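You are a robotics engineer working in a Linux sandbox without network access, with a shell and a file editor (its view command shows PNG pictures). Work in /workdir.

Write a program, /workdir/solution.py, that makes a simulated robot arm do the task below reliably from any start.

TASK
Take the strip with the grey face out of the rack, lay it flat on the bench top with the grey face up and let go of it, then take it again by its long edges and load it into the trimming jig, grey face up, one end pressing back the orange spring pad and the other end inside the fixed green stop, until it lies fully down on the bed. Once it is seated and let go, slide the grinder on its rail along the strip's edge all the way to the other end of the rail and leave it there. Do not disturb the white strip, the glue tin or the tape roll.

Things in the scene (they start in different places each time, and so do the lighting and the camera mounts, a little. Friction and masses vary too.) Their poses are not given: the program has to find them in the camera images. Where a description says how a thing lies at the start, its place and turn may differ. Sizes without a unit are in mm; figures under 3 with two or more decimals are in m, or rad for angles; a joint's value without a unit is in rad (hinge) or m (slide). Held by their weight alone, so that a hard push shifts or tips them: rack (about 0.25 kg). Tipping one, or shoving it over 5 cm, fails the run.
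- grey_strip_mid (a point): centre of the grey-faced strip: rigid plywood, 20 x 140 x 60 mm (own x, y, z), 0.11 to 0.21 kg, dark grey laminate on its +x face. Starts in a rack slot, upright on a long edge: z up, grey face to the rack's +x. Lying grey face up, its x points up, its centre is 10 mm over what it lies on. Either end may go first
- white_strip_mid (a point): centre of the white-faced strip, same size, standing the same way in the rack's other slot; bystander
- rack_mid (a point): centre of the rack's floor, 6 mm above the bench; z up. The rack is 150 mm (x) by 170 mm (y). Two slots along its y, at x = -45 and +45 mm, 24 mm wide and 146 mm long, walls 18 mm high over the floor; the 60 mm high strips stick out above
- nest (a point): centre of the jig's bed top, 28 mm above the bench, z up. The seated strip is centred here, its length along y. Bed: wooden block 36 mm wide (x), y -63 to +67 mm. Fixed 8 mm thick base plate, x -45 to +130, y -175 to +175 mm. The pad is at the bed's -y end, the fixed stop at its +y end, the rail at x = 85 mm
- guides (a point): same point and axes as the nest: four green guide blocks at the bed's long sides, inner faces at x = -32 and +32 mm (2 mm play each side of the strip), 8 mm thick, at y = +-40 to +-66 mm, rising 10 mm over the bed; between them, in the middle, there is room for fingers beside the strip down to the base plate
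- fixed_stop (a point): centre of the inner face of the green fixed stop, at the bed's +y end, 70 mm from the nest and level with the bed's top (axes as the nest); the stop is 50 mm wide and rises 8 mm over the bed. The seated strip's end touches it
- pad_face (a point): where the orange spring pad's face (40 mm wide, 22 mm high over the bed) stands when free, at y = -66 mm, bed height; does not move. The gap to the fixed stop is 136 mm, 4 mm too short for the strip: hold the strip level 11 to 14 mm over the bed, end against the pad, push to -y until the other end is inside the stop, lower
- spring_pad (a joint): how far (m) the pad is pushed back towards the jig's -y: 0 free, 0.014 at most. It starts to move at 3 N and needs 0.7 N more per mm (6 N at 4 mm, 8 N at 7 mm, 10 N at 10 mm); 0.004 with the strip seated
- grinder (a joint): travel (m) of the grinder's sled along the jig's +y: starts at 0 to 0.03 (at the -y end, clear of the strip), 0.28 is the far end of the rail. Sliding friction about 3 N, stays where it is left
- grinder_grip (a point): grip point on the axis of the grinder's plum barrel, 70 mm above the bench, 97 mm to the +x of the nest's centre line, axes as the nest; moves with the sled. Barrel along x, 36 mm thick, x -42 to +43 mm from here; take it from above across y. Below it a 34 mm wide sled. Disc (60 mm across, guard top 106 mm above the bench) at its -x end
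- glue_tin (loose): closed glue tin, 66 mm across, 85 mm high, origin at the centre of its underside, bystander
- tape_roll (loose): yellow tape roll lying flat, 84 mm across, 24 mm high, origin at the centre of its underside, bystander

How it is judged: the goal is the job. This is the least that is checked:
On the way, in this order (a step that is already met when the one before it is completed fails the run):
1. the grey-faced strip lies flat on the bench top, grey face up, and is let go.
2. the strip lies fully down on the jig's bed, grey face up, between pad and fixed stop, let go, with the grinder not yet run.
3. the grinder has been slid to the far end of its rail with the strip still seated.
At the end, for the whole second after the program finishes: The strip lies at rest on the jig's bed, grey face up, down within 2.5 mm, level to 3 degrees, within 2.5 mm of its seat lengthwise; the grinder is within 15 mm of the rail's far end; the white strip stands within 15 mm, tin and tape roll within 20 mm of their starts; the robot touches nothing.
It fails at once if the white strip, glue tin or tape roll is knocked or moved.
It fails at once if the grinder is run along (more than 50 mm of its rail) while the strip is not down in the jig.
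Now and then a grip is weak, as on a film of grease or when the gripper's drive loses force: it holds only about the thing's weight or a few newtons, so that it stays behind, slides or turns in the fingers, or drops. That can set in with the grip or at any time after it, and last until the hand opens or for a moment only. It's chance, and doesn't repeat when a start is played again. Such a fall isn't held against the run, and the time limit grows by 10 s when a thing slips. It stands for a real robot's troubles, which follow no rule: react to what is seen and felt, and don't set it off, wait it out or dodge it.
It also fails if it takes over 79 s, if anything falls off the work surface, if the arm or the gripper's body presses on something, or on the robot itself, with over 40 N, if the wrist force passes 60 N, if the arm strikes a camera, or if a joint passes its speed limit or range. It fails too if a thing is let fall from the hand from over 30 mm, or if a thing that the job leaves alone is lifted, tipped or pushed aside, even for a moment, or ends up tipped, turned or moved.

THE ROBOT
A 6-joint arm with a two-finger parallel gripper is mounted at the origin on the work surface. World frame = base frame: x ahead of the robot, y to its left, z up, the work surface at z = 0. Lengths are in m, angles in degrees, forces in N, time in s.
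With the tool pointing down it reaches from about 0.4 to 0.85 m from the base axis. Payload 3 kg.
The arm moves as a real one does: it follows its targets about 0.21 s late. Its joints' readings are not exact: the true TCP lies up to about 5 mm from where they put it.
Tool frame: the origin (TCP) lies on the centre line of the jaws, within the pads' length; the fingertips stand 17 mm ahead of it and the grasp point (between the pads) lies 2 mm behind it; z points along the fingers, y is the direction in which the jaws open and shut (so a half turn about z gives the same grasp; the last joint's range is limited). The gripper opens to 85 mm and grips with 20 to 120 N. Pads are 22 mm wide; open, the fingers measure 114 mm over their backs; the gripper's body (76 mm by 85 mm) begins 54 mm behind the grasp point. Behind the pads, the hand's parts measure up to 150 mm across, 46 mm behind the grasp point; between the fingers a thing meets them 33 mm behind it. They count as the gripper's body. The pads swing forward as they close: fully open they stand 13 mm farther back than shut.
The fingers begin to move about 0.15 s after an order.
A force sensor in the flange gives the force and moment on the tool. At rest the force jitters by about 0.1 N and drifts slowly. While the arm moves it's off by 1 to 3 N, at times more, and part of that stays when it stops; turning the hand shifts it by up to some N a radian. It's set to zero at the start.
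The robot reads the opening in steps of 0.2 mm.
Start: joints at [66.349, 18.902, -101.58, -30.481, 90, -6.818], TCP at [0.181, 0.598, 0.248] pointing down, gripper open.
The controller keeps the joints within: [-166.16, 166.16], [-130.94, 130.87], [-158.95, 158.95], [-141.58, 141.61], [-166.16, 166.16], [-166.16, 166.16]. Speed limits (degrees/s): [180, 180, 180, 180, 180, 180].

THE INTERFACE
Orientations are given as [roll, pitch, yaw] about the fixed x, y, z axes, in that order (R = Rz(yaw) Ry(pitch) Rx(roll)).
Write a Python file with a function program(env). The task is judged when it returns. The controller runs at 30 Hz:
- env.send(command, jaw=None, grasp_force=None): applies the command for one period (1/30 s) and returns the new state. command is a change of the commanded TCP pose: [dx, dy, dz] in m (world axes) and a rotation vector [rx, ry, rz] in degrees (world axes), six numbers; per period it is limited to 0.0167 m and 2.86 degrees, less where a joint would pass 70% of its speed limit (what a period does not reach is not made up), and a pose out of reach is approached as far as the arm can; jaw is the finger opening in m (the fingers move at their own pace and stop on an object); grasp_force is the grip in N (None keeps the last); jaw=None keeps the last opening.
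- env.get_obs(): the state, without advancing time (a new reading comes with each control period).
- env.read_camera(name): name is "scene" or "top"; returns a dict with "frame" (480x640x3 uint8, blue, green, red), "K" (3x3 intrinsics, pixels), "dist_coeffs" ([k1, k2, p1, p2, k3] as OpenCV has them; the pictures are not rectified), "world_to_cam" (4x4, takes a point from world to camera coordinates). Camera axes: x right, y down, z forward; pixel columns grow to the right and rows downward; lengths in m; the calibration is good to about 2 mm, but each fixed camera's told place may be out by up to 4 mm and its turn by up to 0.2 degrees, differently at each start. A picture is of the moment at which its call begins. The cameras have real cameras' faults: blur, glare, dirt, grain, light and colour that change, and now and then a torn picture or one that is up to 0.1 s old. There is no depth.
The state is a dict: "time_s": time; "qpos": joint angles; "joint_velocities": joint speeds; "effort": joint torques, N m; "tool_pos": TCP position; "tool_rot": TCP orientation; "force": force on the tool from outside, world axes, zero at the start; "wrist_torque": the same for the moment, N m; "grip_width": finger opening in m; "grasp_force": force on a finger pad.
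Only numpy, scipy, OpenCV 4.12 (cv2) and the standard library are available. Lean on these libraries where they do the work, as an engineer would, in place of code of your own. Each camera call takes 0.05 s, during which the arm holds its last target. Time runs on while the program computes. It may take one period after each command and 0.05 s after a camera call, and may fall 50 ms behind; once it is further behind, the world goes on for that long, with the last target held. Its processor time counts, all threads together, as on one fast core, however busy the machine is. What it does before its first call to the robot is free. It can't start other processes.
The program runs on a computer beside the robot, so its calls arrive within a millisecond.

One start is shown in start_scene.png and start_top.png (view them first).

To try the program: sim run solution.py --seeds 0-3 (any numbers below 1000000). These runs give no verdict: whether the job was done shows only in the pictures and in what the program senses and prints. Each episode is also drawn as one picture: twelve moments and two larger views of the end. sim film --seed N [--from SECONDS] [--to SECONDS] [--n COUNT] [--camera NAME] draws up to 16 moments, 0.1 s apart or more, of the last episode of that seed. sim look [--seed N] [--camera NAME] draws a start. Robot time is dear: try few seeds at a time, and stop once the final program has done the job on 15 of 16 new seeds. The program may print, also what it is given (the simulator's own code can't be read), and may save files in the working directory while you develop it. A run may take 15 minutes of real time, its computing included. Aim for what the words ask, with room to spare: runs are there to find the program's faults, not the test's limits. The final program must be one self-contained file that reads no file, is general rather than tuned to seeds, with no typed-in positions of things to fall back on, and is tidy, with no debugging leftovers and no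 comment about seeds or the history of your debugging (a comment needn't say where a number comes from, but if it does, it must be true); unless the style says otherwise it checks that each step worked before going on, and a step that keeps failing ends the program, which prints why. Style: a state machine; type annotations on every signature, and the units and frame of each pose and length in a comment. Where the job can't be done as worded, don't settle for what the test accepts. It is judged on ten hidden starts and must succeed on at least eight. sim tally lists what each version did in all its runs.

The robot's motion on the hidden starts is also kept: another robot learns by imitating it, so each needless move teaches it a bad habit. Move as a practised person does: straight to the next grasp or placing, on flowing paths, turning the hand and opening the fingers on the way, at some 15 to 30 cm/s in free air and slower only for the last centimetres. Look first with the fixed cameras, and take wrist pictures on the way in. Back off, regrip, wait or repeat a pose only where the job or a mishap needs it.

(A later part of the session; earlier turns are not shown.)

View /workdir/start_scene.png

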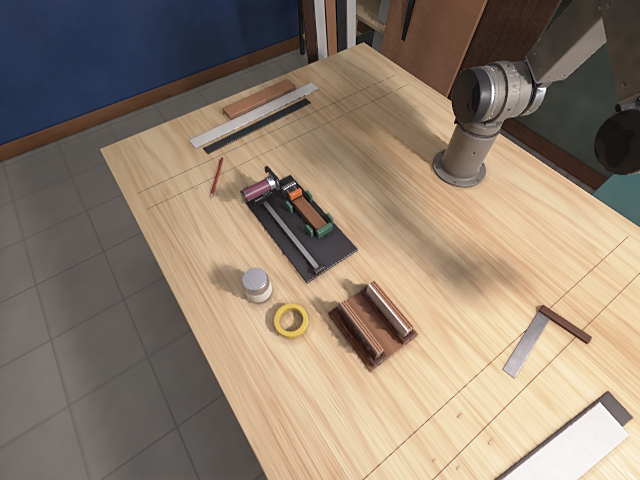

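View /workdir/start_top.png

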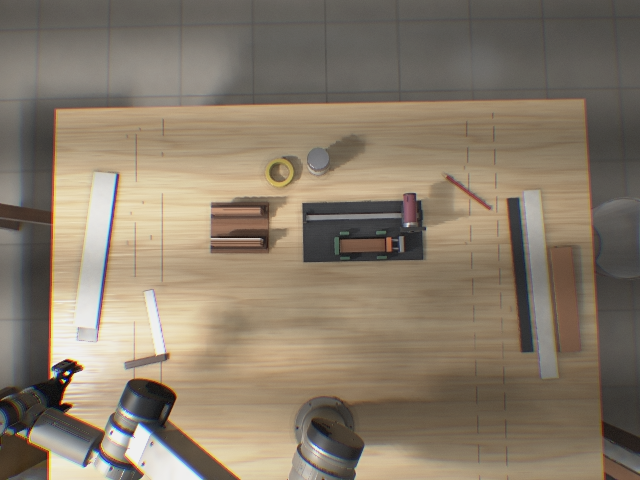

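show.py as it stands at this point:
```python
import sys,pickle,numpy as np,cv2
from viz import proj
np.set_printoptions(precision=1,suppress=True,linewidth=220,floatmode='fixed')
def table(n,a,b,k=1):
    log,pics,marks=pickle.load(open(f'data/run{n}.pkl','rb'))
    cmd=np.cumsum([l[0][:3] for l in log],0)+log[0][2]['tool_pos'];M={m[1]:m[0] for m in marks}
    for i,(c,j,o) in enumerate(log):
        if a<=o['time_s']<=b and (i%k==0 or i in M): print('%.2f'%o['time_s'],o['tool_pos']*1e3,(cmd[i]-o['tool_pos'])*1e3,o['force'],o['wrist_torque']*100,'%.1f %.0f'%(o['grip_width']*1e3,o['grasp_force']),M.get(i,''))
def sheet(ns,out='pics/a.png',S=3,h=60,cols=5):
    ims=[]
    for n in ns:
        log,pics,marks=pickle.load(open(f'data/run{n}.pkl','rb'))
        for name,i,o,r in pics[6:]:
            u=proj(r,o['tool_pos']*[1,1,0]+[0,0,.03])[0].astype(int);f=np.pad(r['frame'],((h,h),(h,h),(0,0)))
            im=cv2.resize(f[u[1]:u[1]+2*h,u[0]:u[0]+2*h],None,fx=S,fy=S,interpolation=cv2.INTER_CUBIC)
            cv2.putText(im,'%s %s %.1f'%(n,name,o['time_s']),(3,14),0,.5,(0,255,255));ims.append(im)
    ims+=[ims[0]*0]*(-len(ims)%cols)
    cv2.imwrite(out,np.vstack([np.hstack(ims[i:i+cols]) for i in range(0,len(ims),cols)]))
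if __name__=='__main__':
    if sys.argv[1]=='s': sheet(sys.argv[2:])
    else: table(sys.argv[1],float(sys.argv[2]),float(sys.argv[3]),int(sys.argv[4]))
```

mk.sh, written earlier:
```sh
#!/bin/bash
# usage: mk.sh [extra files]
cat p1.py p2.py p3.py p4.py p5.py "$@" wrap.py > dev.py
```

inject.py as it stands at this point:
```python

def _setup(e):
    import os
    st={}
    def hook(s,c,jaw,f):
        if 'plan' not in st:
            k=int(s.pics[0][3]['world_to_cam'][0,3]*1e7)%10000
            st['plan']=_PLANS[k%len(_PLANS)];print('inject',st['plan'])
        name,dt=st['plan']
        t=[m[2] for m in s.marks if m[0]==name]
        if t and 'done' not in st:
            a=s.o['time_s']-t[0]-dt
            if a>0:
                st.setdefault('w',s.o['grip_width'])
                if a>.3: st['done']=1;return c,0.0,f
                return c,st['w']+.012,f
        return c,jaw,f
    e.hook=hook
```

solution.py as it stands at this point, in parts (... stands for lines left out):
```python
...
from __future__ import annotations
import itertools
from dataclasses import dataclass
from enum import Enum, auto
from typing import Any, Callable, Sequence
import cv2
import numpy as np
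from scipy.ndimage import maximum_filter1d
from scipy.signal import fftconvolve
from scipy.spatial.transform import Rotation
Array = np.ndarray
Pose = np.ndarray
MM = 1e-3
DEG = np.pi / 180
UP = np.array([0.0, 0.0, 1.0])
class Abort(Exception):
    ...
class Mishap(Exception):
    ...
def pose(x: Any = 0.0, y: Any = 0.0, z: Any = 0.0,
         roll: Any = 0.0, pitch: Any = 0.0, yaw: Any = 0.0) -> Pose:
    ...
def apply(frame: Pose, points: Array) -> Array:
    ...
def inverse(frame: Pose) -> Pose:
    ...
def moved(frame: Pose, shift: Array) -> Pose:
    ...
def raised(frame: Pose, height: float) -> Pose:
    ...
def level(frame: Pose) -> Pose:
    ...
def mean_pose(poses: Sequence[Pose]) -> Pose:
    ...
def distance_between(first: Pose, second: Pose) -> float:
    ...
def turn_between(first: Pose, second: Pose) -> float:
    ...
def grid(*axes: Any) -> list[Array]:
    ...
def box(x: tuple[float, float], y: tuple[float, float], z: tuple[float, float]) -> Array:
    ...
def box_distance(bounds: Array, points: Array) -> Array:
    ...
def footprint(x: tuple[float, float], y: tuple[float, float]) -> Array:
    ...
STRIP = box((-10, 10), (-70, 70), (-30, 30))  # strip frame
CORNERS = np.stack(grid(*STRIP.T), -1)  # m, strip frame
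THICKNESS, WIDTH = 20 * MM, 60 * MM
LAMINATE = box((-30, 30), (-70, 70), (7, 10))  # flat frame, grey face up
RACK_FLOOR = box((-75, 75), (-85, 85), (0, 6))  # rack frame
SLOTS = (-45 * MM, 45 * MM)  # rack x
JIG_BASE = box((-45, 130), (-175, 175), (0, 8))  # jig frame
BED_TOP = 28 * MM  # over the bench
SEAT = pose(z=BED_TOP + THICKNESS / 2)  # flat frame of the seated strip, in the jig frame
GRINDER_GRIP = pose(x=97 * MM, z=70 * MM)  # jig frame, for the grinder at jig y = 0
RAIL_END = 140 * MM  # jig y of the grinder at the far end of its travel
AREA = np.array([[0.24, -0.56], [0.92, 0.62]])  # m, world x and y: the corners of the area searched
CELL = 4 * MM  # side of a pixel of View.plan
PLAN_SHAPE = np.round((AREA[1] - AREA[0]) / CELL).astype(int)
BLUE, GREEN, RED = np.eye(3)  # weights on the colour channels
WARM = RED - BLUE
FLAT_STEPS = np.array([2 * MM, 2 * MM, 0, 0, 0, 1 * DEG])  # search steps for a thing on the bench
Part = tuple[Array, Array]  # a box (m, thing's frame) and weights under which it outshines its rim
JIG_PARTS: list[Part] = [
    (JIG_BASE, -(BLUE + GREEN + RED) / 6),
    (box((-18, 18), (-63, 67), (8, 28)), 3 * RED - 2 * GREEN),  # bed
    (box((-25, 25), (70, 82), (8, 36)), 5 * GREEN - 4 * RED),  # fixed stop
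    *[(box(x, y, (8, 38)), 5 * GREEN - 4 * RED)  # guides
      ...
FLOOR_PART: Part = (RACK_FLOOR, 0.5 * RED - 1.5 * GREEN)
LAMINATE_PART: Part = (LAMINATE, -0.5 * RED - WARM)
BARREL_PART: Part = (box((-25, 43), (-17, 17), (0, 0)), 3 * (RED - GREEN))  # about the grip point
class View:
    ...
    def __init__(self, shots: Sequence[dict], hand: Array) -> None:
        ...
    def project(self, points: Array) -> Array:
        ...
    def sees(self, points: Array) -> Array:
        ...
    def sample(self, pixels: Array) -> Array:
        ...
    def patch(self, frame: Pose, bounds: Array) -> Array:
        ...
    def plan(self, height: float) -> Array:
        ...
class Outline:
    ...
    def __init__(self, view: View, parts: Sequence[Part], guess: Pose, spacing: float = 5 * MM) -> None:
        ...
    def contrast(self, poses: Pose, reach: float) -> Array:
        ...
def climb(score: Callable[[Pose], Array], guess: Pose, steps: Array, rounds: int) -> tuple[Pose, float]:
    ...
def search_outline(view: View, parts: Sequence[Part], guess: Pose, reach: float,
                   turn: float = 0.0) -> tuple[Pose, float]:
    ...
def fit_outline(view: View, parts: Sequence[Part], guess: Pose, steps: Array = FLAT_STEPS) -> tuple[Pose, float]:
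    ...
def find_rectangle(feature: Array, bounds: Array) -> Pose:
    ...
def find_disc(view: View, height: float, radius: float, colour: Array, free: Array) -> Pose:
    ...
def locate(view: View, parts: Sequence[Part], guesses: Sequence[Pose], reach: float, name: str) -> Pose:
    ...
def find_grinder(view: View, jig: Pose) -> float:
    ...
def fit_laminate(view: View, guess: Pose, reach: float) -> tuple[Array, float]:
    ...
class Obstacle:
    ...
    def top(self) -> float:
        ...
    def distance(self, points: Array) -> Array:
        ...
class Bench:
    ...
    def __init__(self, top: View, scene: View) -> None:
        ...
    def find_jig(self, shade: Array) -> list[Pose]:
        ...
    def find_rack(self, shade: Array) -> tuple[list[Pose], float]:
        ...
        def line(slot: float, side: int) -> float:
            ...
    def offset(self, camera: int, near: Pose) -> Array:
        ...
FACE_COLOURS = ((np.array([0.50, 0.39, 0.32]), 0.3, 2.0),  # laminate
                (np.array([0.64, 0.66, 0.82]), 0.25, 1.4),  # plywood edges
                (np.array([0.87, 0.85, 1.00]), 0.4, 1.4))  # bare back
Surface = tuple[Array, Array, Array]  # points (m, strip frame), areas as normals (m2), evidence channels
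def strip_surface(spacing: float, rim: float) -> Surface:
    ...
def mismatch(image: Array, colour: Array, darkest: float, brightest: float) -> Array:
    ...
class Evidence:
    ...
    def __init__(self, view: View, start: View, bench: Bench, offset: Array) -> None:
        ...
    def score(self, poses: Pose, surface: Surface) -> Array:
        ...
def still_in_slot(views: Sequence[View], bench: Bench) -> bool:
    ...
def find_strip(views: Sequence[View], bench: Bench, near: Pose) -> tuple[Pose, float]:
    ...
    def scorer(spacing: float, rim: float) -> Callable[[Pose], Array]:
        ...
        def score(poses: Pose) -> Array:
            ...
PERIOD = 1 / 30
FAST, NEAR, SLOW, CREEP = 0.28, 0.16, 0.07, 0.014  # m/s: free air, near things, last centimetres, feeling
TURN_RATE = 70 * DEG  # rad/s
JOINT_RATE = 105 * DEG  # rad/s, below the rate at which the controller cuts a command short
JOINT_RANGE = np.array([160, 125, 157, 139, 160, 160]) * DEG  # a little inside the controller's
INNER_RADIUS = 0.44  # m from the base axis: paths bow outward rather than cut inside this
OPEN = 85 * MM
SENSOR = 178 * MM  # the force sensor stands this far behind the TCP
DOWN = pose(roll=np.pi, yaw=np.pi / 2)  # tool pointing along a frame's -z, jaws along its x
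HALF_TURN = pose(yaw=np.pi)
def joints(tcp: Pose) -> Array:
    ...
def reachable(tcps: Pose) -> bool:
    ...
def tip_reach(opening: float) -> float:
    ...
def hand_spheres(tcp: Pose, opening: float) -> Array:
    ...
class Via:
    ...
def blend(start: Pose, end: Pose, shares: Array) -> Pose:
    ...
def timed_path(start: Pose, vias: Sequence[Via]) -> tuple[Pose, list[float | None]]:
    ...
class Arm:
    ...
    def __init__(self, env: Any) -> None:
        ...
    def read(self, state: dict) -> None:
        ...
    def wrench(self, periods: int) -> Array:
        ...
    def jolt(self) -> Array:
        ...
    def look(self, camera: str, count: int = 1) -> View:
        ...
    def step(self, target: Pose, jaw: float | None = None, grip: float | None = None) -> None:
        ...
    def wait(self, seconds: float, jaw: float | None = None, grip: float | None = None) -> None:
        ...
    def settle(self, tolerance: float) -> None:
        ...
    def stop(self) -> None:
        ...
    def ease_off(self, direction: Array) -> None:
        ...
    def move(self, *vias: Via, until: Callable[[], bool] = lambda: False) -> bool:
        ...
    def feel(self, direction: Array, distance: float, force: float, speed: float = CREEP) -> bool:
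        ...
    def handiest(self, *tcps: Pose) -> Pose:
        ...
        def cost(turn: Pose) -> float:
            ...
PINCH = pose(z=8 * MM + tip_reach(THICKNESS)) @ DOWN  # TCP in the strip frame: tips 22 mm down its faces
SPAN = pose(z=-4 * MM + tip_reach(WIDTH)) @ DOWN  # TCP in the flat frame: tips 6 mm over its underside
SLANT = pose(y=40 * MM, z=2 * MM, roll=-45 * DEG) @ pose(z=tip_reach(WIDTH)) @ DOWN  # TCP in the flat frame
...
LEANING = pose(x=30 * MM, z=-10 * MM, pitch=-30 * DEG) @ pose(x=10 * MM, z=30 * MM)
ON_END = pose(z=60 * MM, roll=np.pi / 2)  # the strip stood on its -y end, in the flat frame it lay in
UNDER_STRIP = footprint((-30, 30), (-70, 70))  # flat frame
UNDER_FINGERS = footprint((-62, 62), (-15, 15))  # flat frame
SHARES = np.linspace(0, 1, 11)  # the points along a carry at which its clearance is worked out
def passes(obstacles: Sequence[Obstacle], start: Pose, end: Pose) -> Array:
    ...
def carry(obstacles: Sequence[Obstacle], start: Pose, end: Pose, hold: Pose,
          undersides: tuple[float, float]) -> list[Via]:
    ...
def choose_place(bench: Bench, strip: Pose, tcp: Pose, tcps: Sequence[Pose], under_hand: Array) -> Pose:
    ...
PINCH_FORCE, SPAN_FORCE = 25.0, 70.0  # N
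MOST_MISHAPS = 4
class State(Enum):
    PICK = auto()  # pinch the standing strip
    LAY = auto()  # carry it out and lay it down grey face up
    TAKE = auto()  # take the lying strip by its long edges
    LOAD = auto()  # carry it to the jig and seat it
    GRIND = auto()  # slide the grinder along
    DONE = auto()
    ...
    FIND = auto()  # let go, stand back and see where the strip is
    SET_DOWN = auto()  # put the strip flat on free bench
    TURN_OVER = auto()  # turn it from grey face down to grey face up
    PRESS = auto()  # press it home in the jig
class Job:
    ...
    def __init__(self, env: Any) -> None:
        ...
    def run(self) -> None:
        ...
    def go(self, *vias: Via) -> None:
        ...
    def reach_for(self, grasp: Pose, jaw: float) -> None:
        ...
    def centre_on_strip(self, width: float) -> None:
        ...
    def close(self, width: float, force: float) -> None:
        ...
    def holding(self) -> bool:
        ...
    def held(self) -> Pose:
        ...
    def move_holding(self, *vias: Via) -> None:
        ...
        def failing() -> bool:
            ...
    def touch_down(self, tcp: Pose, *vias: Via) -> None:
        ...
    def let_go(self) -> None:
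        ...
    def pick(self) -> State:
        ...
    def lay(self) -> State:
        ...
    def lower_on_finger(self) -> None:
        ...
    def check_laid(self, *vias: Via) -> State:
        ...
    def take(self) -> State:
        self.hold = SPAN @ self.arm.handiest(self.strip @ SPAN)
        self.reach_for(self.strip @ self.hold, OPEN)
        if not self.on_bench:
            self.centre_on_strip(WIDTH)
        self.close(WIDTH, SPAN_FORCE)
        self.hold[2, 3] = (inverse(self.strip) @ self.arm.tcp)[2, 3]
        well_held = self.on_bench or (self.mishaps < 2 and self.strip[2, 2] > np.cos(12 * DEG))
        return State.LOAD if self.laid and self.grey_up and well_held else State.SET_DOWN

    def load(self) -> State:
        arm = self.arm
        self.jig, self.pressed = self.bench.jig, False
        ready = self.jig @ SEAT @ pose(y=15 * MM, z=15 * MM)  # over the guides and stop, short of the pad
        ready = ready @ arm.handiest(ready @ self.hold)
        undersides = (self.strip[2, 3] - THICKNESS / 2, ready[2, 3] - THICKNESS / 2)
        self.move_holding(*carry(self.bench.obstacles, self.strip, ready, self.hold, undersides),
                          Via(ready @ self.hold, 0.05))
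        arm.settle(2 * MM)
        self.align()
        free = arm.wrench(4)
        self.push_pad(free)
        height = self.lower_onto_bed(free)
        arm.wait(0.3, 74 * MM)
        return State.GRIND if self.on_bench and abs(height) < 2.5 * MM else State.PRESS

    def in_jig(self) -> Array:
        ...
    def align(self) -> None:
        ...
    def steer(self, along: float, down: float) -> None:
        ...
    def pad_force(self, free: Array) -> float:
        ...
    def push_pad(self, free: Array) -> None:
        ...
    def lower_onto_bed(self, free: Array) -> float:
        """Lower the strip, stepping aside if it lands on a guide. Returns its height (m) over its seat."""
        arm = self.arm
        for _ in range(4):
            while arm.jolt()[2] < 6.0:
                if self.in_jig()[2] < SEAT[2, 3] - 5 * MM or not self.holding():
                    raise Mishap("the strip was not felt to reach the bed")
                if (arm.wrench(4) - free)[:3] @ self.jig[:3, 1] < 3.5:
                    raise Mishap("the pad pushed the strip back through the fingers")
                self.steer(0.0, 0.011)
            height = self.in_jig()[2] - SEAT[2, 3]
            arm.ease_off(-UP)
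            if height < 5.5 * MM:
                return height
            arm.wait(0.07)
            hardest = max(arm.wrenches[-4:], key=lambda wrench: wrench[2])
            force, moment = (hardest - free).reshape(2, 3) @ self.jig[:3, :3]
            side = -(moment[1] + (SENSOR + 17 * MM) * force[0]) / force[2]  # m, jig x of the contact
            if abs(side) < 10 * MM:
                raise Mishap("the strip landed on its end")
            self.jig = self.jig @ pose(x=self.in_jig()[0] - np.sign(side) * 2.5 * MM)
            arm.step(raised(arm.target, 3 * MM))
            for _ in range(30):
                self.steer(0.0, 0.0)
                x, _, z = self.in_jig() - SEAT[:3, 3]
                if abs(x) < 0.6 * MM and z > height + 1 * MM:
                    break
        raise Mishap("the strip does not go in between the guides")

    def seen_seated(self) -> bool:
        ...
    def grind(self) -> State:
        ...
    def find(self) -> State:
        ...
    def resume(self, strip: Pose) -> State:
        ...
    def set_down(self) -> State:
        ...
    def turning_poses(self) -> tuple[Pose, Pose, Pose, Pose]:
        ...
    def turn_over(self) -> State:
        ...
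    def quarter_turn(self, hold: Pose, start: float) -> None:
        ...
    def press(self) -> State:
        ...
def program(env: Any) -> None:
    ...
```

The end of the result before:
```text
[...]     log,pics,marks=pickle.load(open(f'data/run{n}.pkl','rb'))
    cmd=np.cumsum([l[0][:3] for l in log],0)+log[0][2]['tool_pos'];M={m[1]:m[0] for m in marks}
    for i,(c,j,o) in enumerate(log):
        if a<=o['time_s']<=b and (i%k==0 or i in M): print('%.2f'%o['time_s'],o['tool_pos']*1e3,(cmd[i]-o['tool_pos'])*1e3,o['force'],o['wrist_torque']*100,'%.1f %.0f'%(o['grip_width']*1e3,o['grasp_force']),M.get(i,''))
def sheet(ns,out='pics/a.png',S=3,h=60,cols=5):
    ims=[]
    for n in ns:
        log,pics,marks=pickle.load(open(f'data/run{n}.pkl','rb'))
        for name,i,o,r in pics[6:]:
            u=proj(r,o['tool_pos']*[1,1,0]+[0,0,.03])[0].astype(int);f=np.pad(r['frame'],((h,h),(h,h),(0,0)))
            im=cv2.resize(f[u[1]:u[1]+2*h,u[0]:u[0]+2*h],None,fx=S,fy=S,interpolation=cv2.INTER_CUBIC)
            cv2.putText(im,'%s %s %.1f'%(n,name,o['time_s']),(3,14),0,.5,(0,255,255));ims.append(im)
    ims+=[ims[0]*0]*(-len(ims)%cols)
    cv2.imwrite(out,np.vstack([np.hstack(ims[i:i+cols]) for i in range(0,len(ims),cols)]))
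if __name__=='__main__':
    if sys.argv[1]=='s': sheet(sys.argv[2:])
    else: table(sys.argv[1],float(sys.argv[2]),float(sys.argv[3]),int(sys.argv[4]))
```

```bash
cd /workdir && sed -i "s/return c,0.0,f/return c,st['w']-.008,f/" inject.py && echo "_PLANS=[('lay',1.1)]" > plan.py && ./mk.sh inject.py plan.py && sim run dev.py --seeds 9 | grep -v drawn
```

```text
seed 9: ran (41.13 s, 1.04 s of it while the program computed)
  peaks (forces smoothed over 0.04 s; joint_speed as a share of its limit): {'wrist_N': 20.97, 'joint_speed': 0.46}
  printed:
    inject ('lay', 1.1)
    LAY: the strip slipped out of the fingers.
     7.3 found [514.8 200.1 115.3  -0.  -24.5  10.7] 0.9897
     7.3 resume TAKE [598.5 187.9  10.    0.    0.   12.6] False True
     13.9 feel True 11.7 19.0
     19.1 feel True 6.3 123.4
     25.0 feel True 9.1 22.5
     26.6 laid [-0.7  0.8  0.   0.   0.  -0.4] 0.3583
     30.8 al [-2.   1.1  0. ] 0.5296
     32.9 bed [-0.8 -4.9 37.5] 8.5642
     35.2 seat True [-0.  -0.5  0. ] 0.4506
     39.0 feel True 7.9 70.9
    Done: the strip is seated and the grinder is at the far end of its rail.
    log 4756 pick@0.0 centre_on_strip@3.2 close@3.7 lay@3.9 find@5.5 let_go@5.5 resume@7.3 take@7.3 close@11.2 set_down@11.6 turn_over@14.2 quarter_turn@15.6 close@16.0 quarter_turn@21.1 close@21.6 check_laid@25.4 take@26.6 close@27.8 load@28.2 align@30.6 push_pad@30.8 lower_onto_bed@31.6 grind@33.2 seen_seated@35.2
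1 run
```

```bash
cd /workdir && sim film --seed 9 --from 10 --to 28 --n 16
```

```text
picture: /workdir/pics/part_0_9.png
```

View /workdir/pics/part_0_9.png

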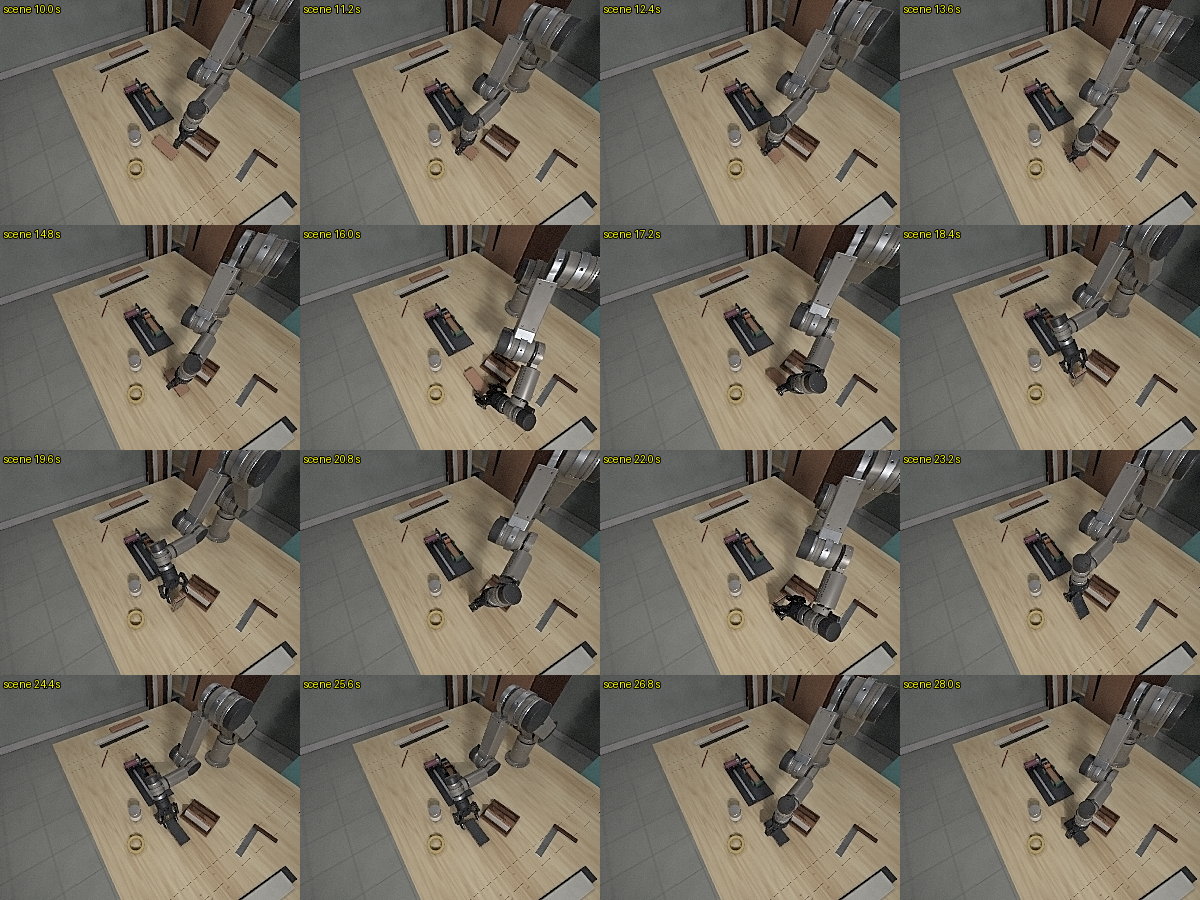

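```bash
cd /workdir && echo "_PLANS=[('load',1.3)]" > plan.py && ./mk.sh inject.py plan.py && sim run dev.py --seeds 19 | grep -v drawn;  echo "_PLANS=[('push_pad',0.5)]" > plan.py && ./mk.sh inject.py plan.py && sim run dev.py --seeds 20 | grep -v drawn
```

```text
seed 19: ran (43.28 s, 1.45 s of it while the program computed)
  peaks (forces smoothed over 0.04 s; joint_speed as a share of its limit): {'wrist_N': 24.5, 'joint_speed': 0.56}
  printed:
    inject ('load', 1.3)
     3.8 centred [ 5.4 -0.   0. ]
     7.2 feel True 6.3 53.1
     9.2 laid [-1.3  2.2  0.   0.   0.   0.5] 0.4735
    LOAD: the strip slipped out of the fingers.
     14.6 found [ 555.8 -110.9   64.8    0.    -0.1   -1. ] 0.4411
     14.6 resume TAKE [554.7 -46.   31.  -16.    0.3  -1.1] True False
    SET_DOWN: the grip is weak or the strip struck something.
     22.0 found [555.4 -46.2  33.1 -16.    0.2  -1.1] 0.4255
     22.0 resume TAKE [552.6 -46.2  27.8 -14.5   1.1  -0.9] True False
     29.0 feel True 12.5 18.7
     29.8 laid [-1.6  0.   0.   0.   0.  -0.2] 0.4916
     33.2 al [-1.3  1.7  0. ] 0.5108
     35.1 bed [-0.4 -4.8 39.5] 10.3885
     37.4 seat True [-1.6 -1.1  0. ] 0.4593
     41.1 feel True 7.0 70.5
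    Done: the strip is seated and the grinder is at the far end of its rail.
    log 8566 pick@0.0 centre_on_strip@3.2 close@3.8 lay@4.0 lower_on_finger@7.2 check_laid@8.2 take@9.2 close@10.3 load@10.7 find@12.4 let_go@12.4 resume@14.6 take@14.6 centre_on_strip@17.9 close@18.4 set_down@18.6 find@18.9 let_go@19.6 resume@22.0 take@22.0 centre_on_strip@25.5 close@25.9 set_down@26.2 check_laid@29.3 take@29.8 close@31.1 load@31.4 align@33.0 push_pad@33.2 lower_onto_bed@34.0 grind@35.4 seen_seated@37.4
1 run
seed 20: ran (51.76 s, 1.82 s of it while the program computed)
  peaks (forces smoothed over 0.04 s; joint_speed as a share of its limit): {'wrist_N': 34.75, 'joint_speed': 0.54}
  printed:
    inject ('push_pad', 0.5)
     3.8 centred [3. 0. 0.]
     7.3 feel True 6.2 53.5
     9.2 laid [1.  0.1 0.  0.  0.  0.5] 0.4663
     13.0 al [-3.4  2.3  0. ] 0.5379
    LOAD: the strip slid in the fingers instead of pressing the pad back.
     15.9 found [ 475.1 -199.9   51.5    0.1   -0.     5.2] 0.8472
     15.9 resume TAKE [ 470.7 -185.9   40.9    0.5   -1.1    6.7] True False
     21.7 al [-3.3 -2.1  0. ] 0.537
     23.4 bed [-0.5 -8.8 42.2] 8.904
     25.9 feel True 10.9 68.0
     27.6 feel True 4.7 74.0
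    PRESS: the strip is not down on the bed.
     29.7 found [ 467.2 -146.3   64.6   -0.1   -0.1    5.2] 0.815
     29.7 resume TAKE [ 471.2 -173.2   41.5    2.    -1.     6.2] True False
     36.7 feel True 11.6 19.0
     37.5 laid [-0.9  0.3  0.   0.   0.   0.3] 0.4994
     41.1 al [-2.1  0.8  0. ] 0.5361
     43.0 bed [-0.1 -4.2 39.1] 9.6247
     45.4 seat True [-1.2 -1.5  0. ] 0.5181
     49.6 feel True 13.9 70.6
    Done: the strip is seated and the grinder is at the far end of its rail.
    log 8987 pick@0.0 centre_on_strip@3.1 close@3.8 lay@4.0 lower_on_finger@7.3 check_laid@8.2 take@9.2 close@10.1 load@10.5 align@12.8 push_pad@13.0 find@13.7 let_go@13.7 resume@15.9 take@15.9 centre_on_strip@19.5 close@20.0 load@20.2 align@21.6 push_pad@21.7 lower_onto_bed@22.6 press@23.7 find@27.6 let_go@27.6 resume@29.7 take@29.7 centre_on_strip@33.4 close@33.8 set_down@34.1 check_laid@37.0 take@37.5 close@38.8 load@39.1 align@40.9 push_pad@41.1 lower_onto_bed@41.9 grind@43.3 seen_seated@45.4
1 run
```

```bash
cd /workdir && python3 show.py 8566 17.8 19.7 2; python3 show.py 8987 21.5 24 3
```

```text
17.85 [554.8 -42.9  41.4] [-0.1 -1.0 -2.9] [-0.4 -0.2 -1.2] [18.3 -1.1 -0.5] 85.0 0 
17.92 [554.8 -43.2  40.3] [-0.1 -0.6 -1.9] [-0.4  0.7 -0.4] [18.5 -0.6 -0.9] 85.0 0 
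17.95 [554.8 -43.4  40.0] [-0.1 -0.5 -1.5] [-0.4 -0.0 -0.5] [18.3 -1.1 -1.4] 85.0 0 centre_on_strip
17.98 [554.8 -43.4  39.7] [-0.1 -0.5 -1.3] [-0.4  0.4 -0.5] [17.8 -2.3 -0.6] 85.0 0 
18.05 [554.8 -43.6  39.4] [-0.1 -0.3 -0.9] [-0.3  0.4 -0.5] [18.5 -1.4 -1.1] 85.0 0 
18.12 [554.8 -43.6  39.3] [-0.1 -0.3 -0.8] [-0.3  0.2 -1.1] [18.2 -1.7 -1.3] 81.0 0 
18.18 [554.8 -43.7  39.2] [-0.1 -0.2 -0.7] [-0.2  0.4 -0.8] [18.0 -1.7 -0.8] 77.0 0 
18.25 [554.8 -43.6  39.1] [-0.1 -0.3 -0.6] [-0.3  0.1 -1.0] [18.5 -0.7 -0.3] 73.0 0 
18.32 [554.8 -43.7  39.1] [-0.1 -0.2 -0.6] [-0.6  0.2 -0.3] [18.9 -0.6 -0.7] 69.0 0 
18.38 [554.8 -43.7  39.0] [-0.1 -0.2 -0.6] [-0.6  0.6 -0.5] [18.9 -0.7 -1.0] 66.1 0 
18.42 [554.8 -43.7  39.1] [-0.1 -0.2 -0.6] [-0.4  0.1 -0.6] [18.3 -1.0 -1.0] 66.0 0 close
18.45 [554.8 -43.7  39.0] [-0.1 -0.2 -0.6] [-0.1  0.6 -0.7] [18.0 -1.5 -0.1] 66.0 0 
18.52 [554.8 -43.7  39.1] [-0.1 -0.2 -0.6] [-0.2  0.2 -0.4] [17.9 -1.7 -0.4] 66.0 0 
18.58 [554.9 -43.7  39.1] [-0.1 -0.2 -0.6] [ 1.1  0.3 -0.4] [ 19.8 -14.2   3.0] 60.1 0 
18.65 [555.5 -43.7  39.7] [-0.7 -0.2 -1.2] [0.0 0.8 5.2] [-5.2  2.7 -0.2] 58.1 74 set_down
18.72 [555.5 -43.7  39.7] [-0.8 -0.2 -0.2] [-0.5  1.2  5.3] [ 0.3  4.6 -0.6] 58.1 74 
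18.78 [555.5 -43.7  39.7] [-0.8 -0.2  3.4] [0.0 2.0 3.1] [ 26.7 -14.5  -3.6] 58.1 74 
18.85 [555.5 -43.7  39.7] [-0.7 -0.1 10.5] [ 0.1  0.8 -1.8] [27.1 -5.9 -0.3] 58.6 62 
18.92 [555.6 -43.7  40.9] [-0.5 -0.0  6.4] [-0.7  1.2 -2.8] [27.2 -1.9 -0.8] 59.6 13 
18.98 [555.9 -43.7  44.3] [-0.4  0.0 -4.5] [ 0.0  0.4 -0.5] [21.7 -2.0 -0.8] 59.6 11 find
19.05 [555.9 -43.8  44.8] [-0.6  0.1 -4.9] [ 0.0  0.6 -1.5] [23.0 -2.9 -0.1] 59.6 11 
19.12 [555.9 -43.8  44.8] [-0.7  0.1 -4.6] [-0.1  0.3 -1.5] [22.2 -4.6 -0.1] 59.6 11 
19.18 [555.6 -43.7  44.0] [-0.7  0.1 -3.6] [0.8 0.5 0.2] [ 17.1 -19.7   2.0] 59.6 11 
19.25 [555.5 -43.7  43.2] [-0.7  0.1 -2.6] [-0.6  0.8  0.2] [17.3  8.2 -4.9] 59.6 12 
19.32 [555.5 -43.7  42.7] [-0.8  0.2 -2.1] [-1.2  1.3  0.7] [15.4 12.7 -5.4] 59.6 12 
19.38 [555.5 -43.7  42.4] [-0.8  0.1 -1.8] [-1.3  1.2  1.0] [14.9 13.9 -5.5] 59.6 12 
19.45 [555.5 -43.7  42.2] [-0.8  0.1 -1.5] [-1.7  1.1  0.7] [14.8 12.9 -4.9] 59.6 12 
19.52 [555.5 -43.7  42.0] [-0.8  0.1 -1.4] [-0.1  0.6 -0.5] [18.0 -1.6 -1.3] 61.1 0 
19.58 [555.5 -43.7  41.9] [-0.7  0.1 -1.2] [-0.4  0.6 -0.6] [19.0 -1.7 -1.3] 70.1 0 
19.65 [555.5 -43.7  41.8] [-0.7  0.1 -1.1] [-0.3  0.9 -0.3] [18.4 -1.3 -0.9] 79.2 0 
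19.68 [555.5 -43.7  41.8] [-0.7  0.1 -1.1] [-0.2  1.0 -0.1] [18.9 -1.7 -1.1] 83.0 0 let_go
21.56 [ 470.0 -178.7   63.8] [-0.3 -0.1 -1.6] [-2.4 -0.5 -1.3] [-2.9  1.2 -2.2] 58.4 75 
21.74 [ 469.9 -178.6   63.0] [ 1.0 -1.3 -0.9] [-2.2 -0.9 -1.2] [-3.3  1.1 -3.1] 58.4 75 push_pad
21.81 [ 469.8 -178.6   62.8] [ 2.7 -3.5 -0.9] [-2.6 -1.0 -0.8] [-4.0  0.4 -3.3] 58.4 75 
21.91 [ 469.5 -178.4   61.8] [ 4.4 -7.0 -0.2] [-3.0 -1.6 -0.4] [-3.9  1.1 -4.1] 58.4 75 
22.01 [ 471.6 -179.6   62.2] [ 3.0 -9.3 -0.9] [-2.5 -1.7 -0.1] [-4.1  0.1 -3.1] 58.4 75 
22.11 [ 473.9 -181.8   62.1] [  0.8 -10.6  -1.1] [-2.3 -0.2 -0.5] [-0.6  0.8 -2.8] 58.4 75 
22.21 [ 474.8 -185.9   61.8] [-0.6 -9.1 -1.1] [-2.4 -0.5 -1.0] [-2.7  1.0 -1.4] 58.4 75 
22.31 [ 474.7 -190.0   61.6] [-0.7 -7.5 -1.2] [-1.8  0.0 -1.9] [-1.7  3.5 -2.0] 58.4 75 
22.41 [ 474.5 -193.3   61.2] [-0.1 -6.5 -1.1] [-1.5  3.5 -0.2] [ 72.7 -11.3  10.5] 58.4 74 
22.51 [ 474.5 -196.1   60.9] [ 0.3 -4.9 -1.1] [-2.2  5.3  0.4] [105.4 -12.5  14.9] 58.4 74 
22.61 [ 474.6 -198.1   60.6] [ 0.4 -3.5 -1.3] [-2.4  7.3  1.3] [126.8   3.0  12.5] 58.4 75 lower_onto_bed
22.71 [ 474.8 -199.4   60.1] [ 0.3 -2.3 -1.9] [-2.8  7.9  0.5] [141.3  10.8  11.5] 58.4 75 
22.81 [ 474.8 -199.8   59.0] [ 0.3 -1.8 -2.0] [-1.9  7.8  0.9] [146.6  -3.0  16.0] 58.4 75 
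22.91 [ 474.4 -199.9   57.5] [ 0.8 -1.7 -1.6] [-3.1  5.6 -0.6] [101.6  16.9 -11.9] 58.3 76 
23.01 [ 473.6 -199.6   55.5] [ 2.0 -1.9 -0.7] [-2.8  4.4 -0.3] [ 81.4   5.8 -10.6] 58.3 76 
23.11 [ 473.6 -199.6   54.1] [ 2.4 -1.9 -0.3] [-3.1  3.8 -0.3] [ 79.8  21.6 -18.0] 58.3 76 
23.21 [ 473.9 -199.8   53.1] [ 2.1 -1.7 -0.5] [-3.4  4.2  1.8] [ 96.1  22.5 -11.4] 58.3 77 
23.31 [ 474.2 -200.0   52.2] [ 1.8 -1.5 -0.7] [-4.2  4.5  5.0] [128.1  29.5  -7.7] 58.3 77 
23.41 [ 474.5 -200.2   51.4] [ 1.4 -1.3  0.9] [-5.8  5.6 12.1] [170.7  47.5 -11.8] 58.3 78 
23.44 [ 474.8 -200.3   51.4] [ 1.2 -1.2  0.9] [-6.0  5.8 14.0] [178.6  51.6 -16.1] 58.3 78 bed
23.51 [ 474.9 -200.4   51.3] [ 1.0 -1.1  1.0] [-6.3  5.7 14.2] [181.7  53.2 -18.3] 58.3 78 
23.61 [ 474.9 -200.5   51.3] [ 1.1 -1.0  1.0] [-2.5 -1.3  0.7] [-3.0  1.3 -2.5] 64.1 0 
23.71 [ 474.9 -200.5   51.3] [ 1.1 -1.0  1.0] [-2.5 -1.1  0.3] [-2.5  2.1 -3.3] 74.0 0 
23.74 [ 475.1 -200.6   51.5] [ 0.9 -0.9  0.8] [-3.0 -1.0  0.1] [-2.9  0.6 -3.0] 74.0 0 press
23.81 [ 475.4 -200.8   52.0] [ 0.5 -0.7  1.4] [-2.4 -1.0  0.1] [-1.4  2.6 -3.4] 74.0 0 
23.91 [ 475.5 -200.9   52.1] [ 0.5 -0.7  8.0] [-2.5 -0.9 -0.3] [-1.6  2.6 -3.4] 74.0 0
```

```bash
cd /workdir && cat > chk.py <<'E'
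import pickle,glob,os,numpy as np
np.set_printoptions(precision=1,suppress=True,linewidth=220,floatmode='fixed')
for f in sorted(glob.glob('data/run*.pkl'),key=os.path.getmtime)[-10:]:
    log,pics,marks=pickle.load(open(f,'rb'))
    for k,m in enumerate(marks):
        if m[0]=='lower_onto_bed':
            i0=[x for x in marks[:k] if x[0] in('push_pad','press_pad')][-1][1]
            W=np.array([np.r_[l[2]['force'],l[2]['wrist_torque']] for l in log]);free=W[i0-4:i0].mean(0)
            J=m[3]['jig'];i1=marks[k+1][1]
            s=slice(m[1],i1,3)
            z=np.array([l[2]['tool_pos'][2] for l in log])
            print(f);print(' z',(z[s]-z[i1-1])*1e3);print(' m',(W[s]-free)[:,3:]@J[:3,0]/.186);print(' f',(W[s]-free)[:,:3]@J[:3,1])
E
python3 chk.py
```

```text
Traceback (most recent call last):
  File "/workdir/chk.py", line 9, in <module>
    J=m[3]['jig'];i1=marks[k+1][1]
                     ~~~~~^^^^^
IndexError: list index out of range
```

```bash
cd /workdir && sed -i "s/if m\[0\]=='lower_onto_bed':/if m[0]=='lower_onto_bed' and k+1<len(marks):/" chk.py && python3 chk.py
```

```text
data/run4079.pkl
 z [ 8.9  8.4  7.1  5.4  3.6  2.5  1.4  0.3 -0.7 -1.8 -2.9 -3.7 -3.8 -3.8 -3.8 -3.8 -3.5 -2.6 -1.7 -1.7 -2.1 -2.4 -2.6 -2.6 -2.7 -2.8 -2.9 -3.0 -2.9 -2.6 -2.6 -2.8 -2.8 -2.8 -2.8 -2.5 -1.3 -0.6 -0.2 -0.0  0.1  0.2  0.2
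  0.3  0.1 -0.2 -0.5 -0.2  0.1  0.4  0.1  0.1  0.1]
 m [ 7.1  7.8  8.0  7.8  7.5  7.4  7.5  7.4  7.4  7.4  7.5  8.5  9.0  9.0  9.0  9.0  6.3  8.7  8.7  8.7  8.2  7.9  7.9  7.8  7.9  7.9  7.9  7.9  8.4  8.9 10.6  9.4  9.0  9.0  8.1  9.1  9.4  9.5  9.5  9.5 10.0 10.3  8.6
  9.2  8.6  8.4  7.7  7.5  8.9  8.7  8.2  8.2  8.1]
 f [ 7.3  8.2  8.3  8.5  8.0  8.1  8.2  8.4  8.4  7.3  7.4 10.6 10.4 10.4 10.4 10.5  7.9  8.3  8.4  8.1  8.4  8.7  8.4  8.4  8.5  8.3  8.7  8.3  8.9  9.1 11.3 10.0  9.6  9.4  8.4  8.8  8.8  8.7  8.9  8.6  9.6  9.9  7.9
  8.7  9.5  8.4  8.3  7.6  8.8  8.7  8.7  8.5  8.5]
data/run4756.pkl
 z [13.8 13.2 11.9 10.3  8.6  7.6  6.5  5.4  4.4  3.3  2.2  1.1  0.1]
 m [7.1 7.8 8.0 7.9 7.7 7.7 7.7 7.8 7.7 7.7 7.7 7.7 8.8]
 f [ 8.1  8.7  8.4  8.7  8.7  9.5  8.6  8.7  8.7  8.7  8.6  8.2 10.4]
data/run8566.pkl
 z [12.0 11.5 10.6  9.1  7.5  5.8  4.6  3.4  2.3  1.3  0.2]
 m [7.2 7.9 8.2 8.3 8.2 8.1 8.0 8.1 8.2 8.1 8.1]
 f [7.6 8.5 9.4 8.8 8.8 8.9 8.7 8.0 8.5 8.1 8.0]
data/run8987.pkl
 z [9.1 8.6 7.6 6.1 4.1 2.6 1.7 0.8 0.0]
 m [6.9 7.8 8.0 5.7 4.5 4.5 5.4 7.1 9.5]
 f [7.7 8.4 8.1 6.1 4.9 4.3 4.8 5.1 6.3]
data/run8987.pkl
 z [12.7 12.2 11.2  9.6  7.8  6.3  5.1  4.1  2.9  1.9  0.8  0.0]
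 m [7.0 7.9 8.1 8.0 7.6 7.4 7.5 7.5 7.6 7.6 7.5 9.2]
 f [6.9 8.2 8.7 7.8 8.1 7.9 7.9 8.5 8.5 8.6 8.3 9.8]
```

```bash
cd /workdir && python3 - <<'E'
s=open('solution.py').read()
def rep(a,b):
    global s
    assert s.count(a)==1,a
    s=s.replace(a,b)
rep('''        well_held = self.on_bench or (self.mishaps < 2 and self.strip[2, 2] > np.cos(12 * DEG))
        return State.LOAD if self.laid and self.grey_up and well_held else State.SET_DOWN
''','''        square_in_hand = self.on_bench  # off the bench top it may have lain askew
        return State.LOAD if self.grey_up and square_in_hand else State.SET_DOWN
''')
rep("return State.GRIND if self.on_bench and abs(height) < 2.5 * MM else State.PRESS","return State.GRIND if abs(height) < 2.5 * MM else State.PRESS")
rep('''            while arm.jolt()[2] < 6.0:
                if self.in_jig()[2] < SEAT[2, 3] - 5 * MM or not self.holding():
                    raise Mishap("the strip was not felt to reach the bed")
                if (arm.wrench(4) - free)[:3] @ self.jig[:3, 1] < 3.5:
                    raise Mishap("the pad pushed the strip back through the fingers")
                self.steer(0.0, 0.011)
            height = self.in_jig()[2] - SEAT[2, 3]
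            arm.ease_off(-UP)
''','''            while (height := self.in_jig()[2] - SEAT[2, 3]) > -5 * MM and arm.jolt()[2] < 6.0:
                if not self.holding():
                    raise Mishap("the strip slipped out of the fingers")
                if height > 8 * MM and self.pad_force(free) < 5.8:  # the pad has pushed it back through them
                    self.push_pad(free)
                self.steer(0.0, 0.011)
            arm.ease_off(-UP)
''')
open('solution.py','w').write(s)
E
cat > inj2.py <<'E'
_st={}
_rd=Arm.read
def _read(self,state):
    _rd(self,state)
    t=[m[2] for m in _E.marks if m[0]=='lay']
    if len(t)==1 and state['time_s']-t[0]>.2: self.squeeze*=.2
Arm.read=_read
_al=Job.align
def _align(self):
    _al(self);self.jig=self.jig@pose(x=.0035)
Job.align=_align
_fe=Arm.feel
def _feel2(self,d,*a):
    r=_fe(self,d,*a)
    if abs(d[2])<.5 and 'g' not in _st: _st['g']=1;return False
    return r
Arm.feel=_feel2
E
./mk.sh inj2.py && sim run dev.py --seeds 21 | grep -v drawn; python3 --version
```

```text
seed 21: stopped at 30.09 s: the force at the wrist passed 60 N (30.09 s, 1.05 s of it while the program computed)
  peaks (forces smoothed over 0.04 s; joint_speed as a share of its limit): {'wrist_N': 65.94, 'joint_speed': 0.49}
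  printed:
     4.1 centred [3. 0. 0.]
    LAY: the grip is weak or the strip struck something.
     9.4 feel True 11.8 52.6
     11.2 laid [-1.2 -1.8  0.   0.   0.   0.3] 0.3842
     15.1 al [-5.6  3.   0. ] 0.4948
    LOAD: the strip does not go in between the guides.
     23.7 feel True 1.2 58.5
     25.9 found [ 454.1 -183.3   48.8    0.3    0.    -4.8] 0.5792
     25.9 resume TAKE [ 459.7 -131.3   43.1    5.    -3.7  -13.2] True False
     29.9 centred [-5.5  0.   0. ]
    TAKE: the fingers did not close on the strip.
    log 2677 pick@0.0 centre_on_strip@3.4 close@4.1 lay@4.4 find@4.6 pick@5.3 centre_on_strip@5.7 close@6.2 lay@6.5 lower_on_finger@9.4 check_laid@10.3 take@11.2 close@12.5 load@12.9 align@14.9 push_pad@15.1 lower_onto_bed@16.0 find@22.7 let_go@22.7 resume@25.9 take@25.9 centre_on_strip@29.3 close@29.9 find@30.1 let_go@30.1
1 run
Python 3.13.15
```

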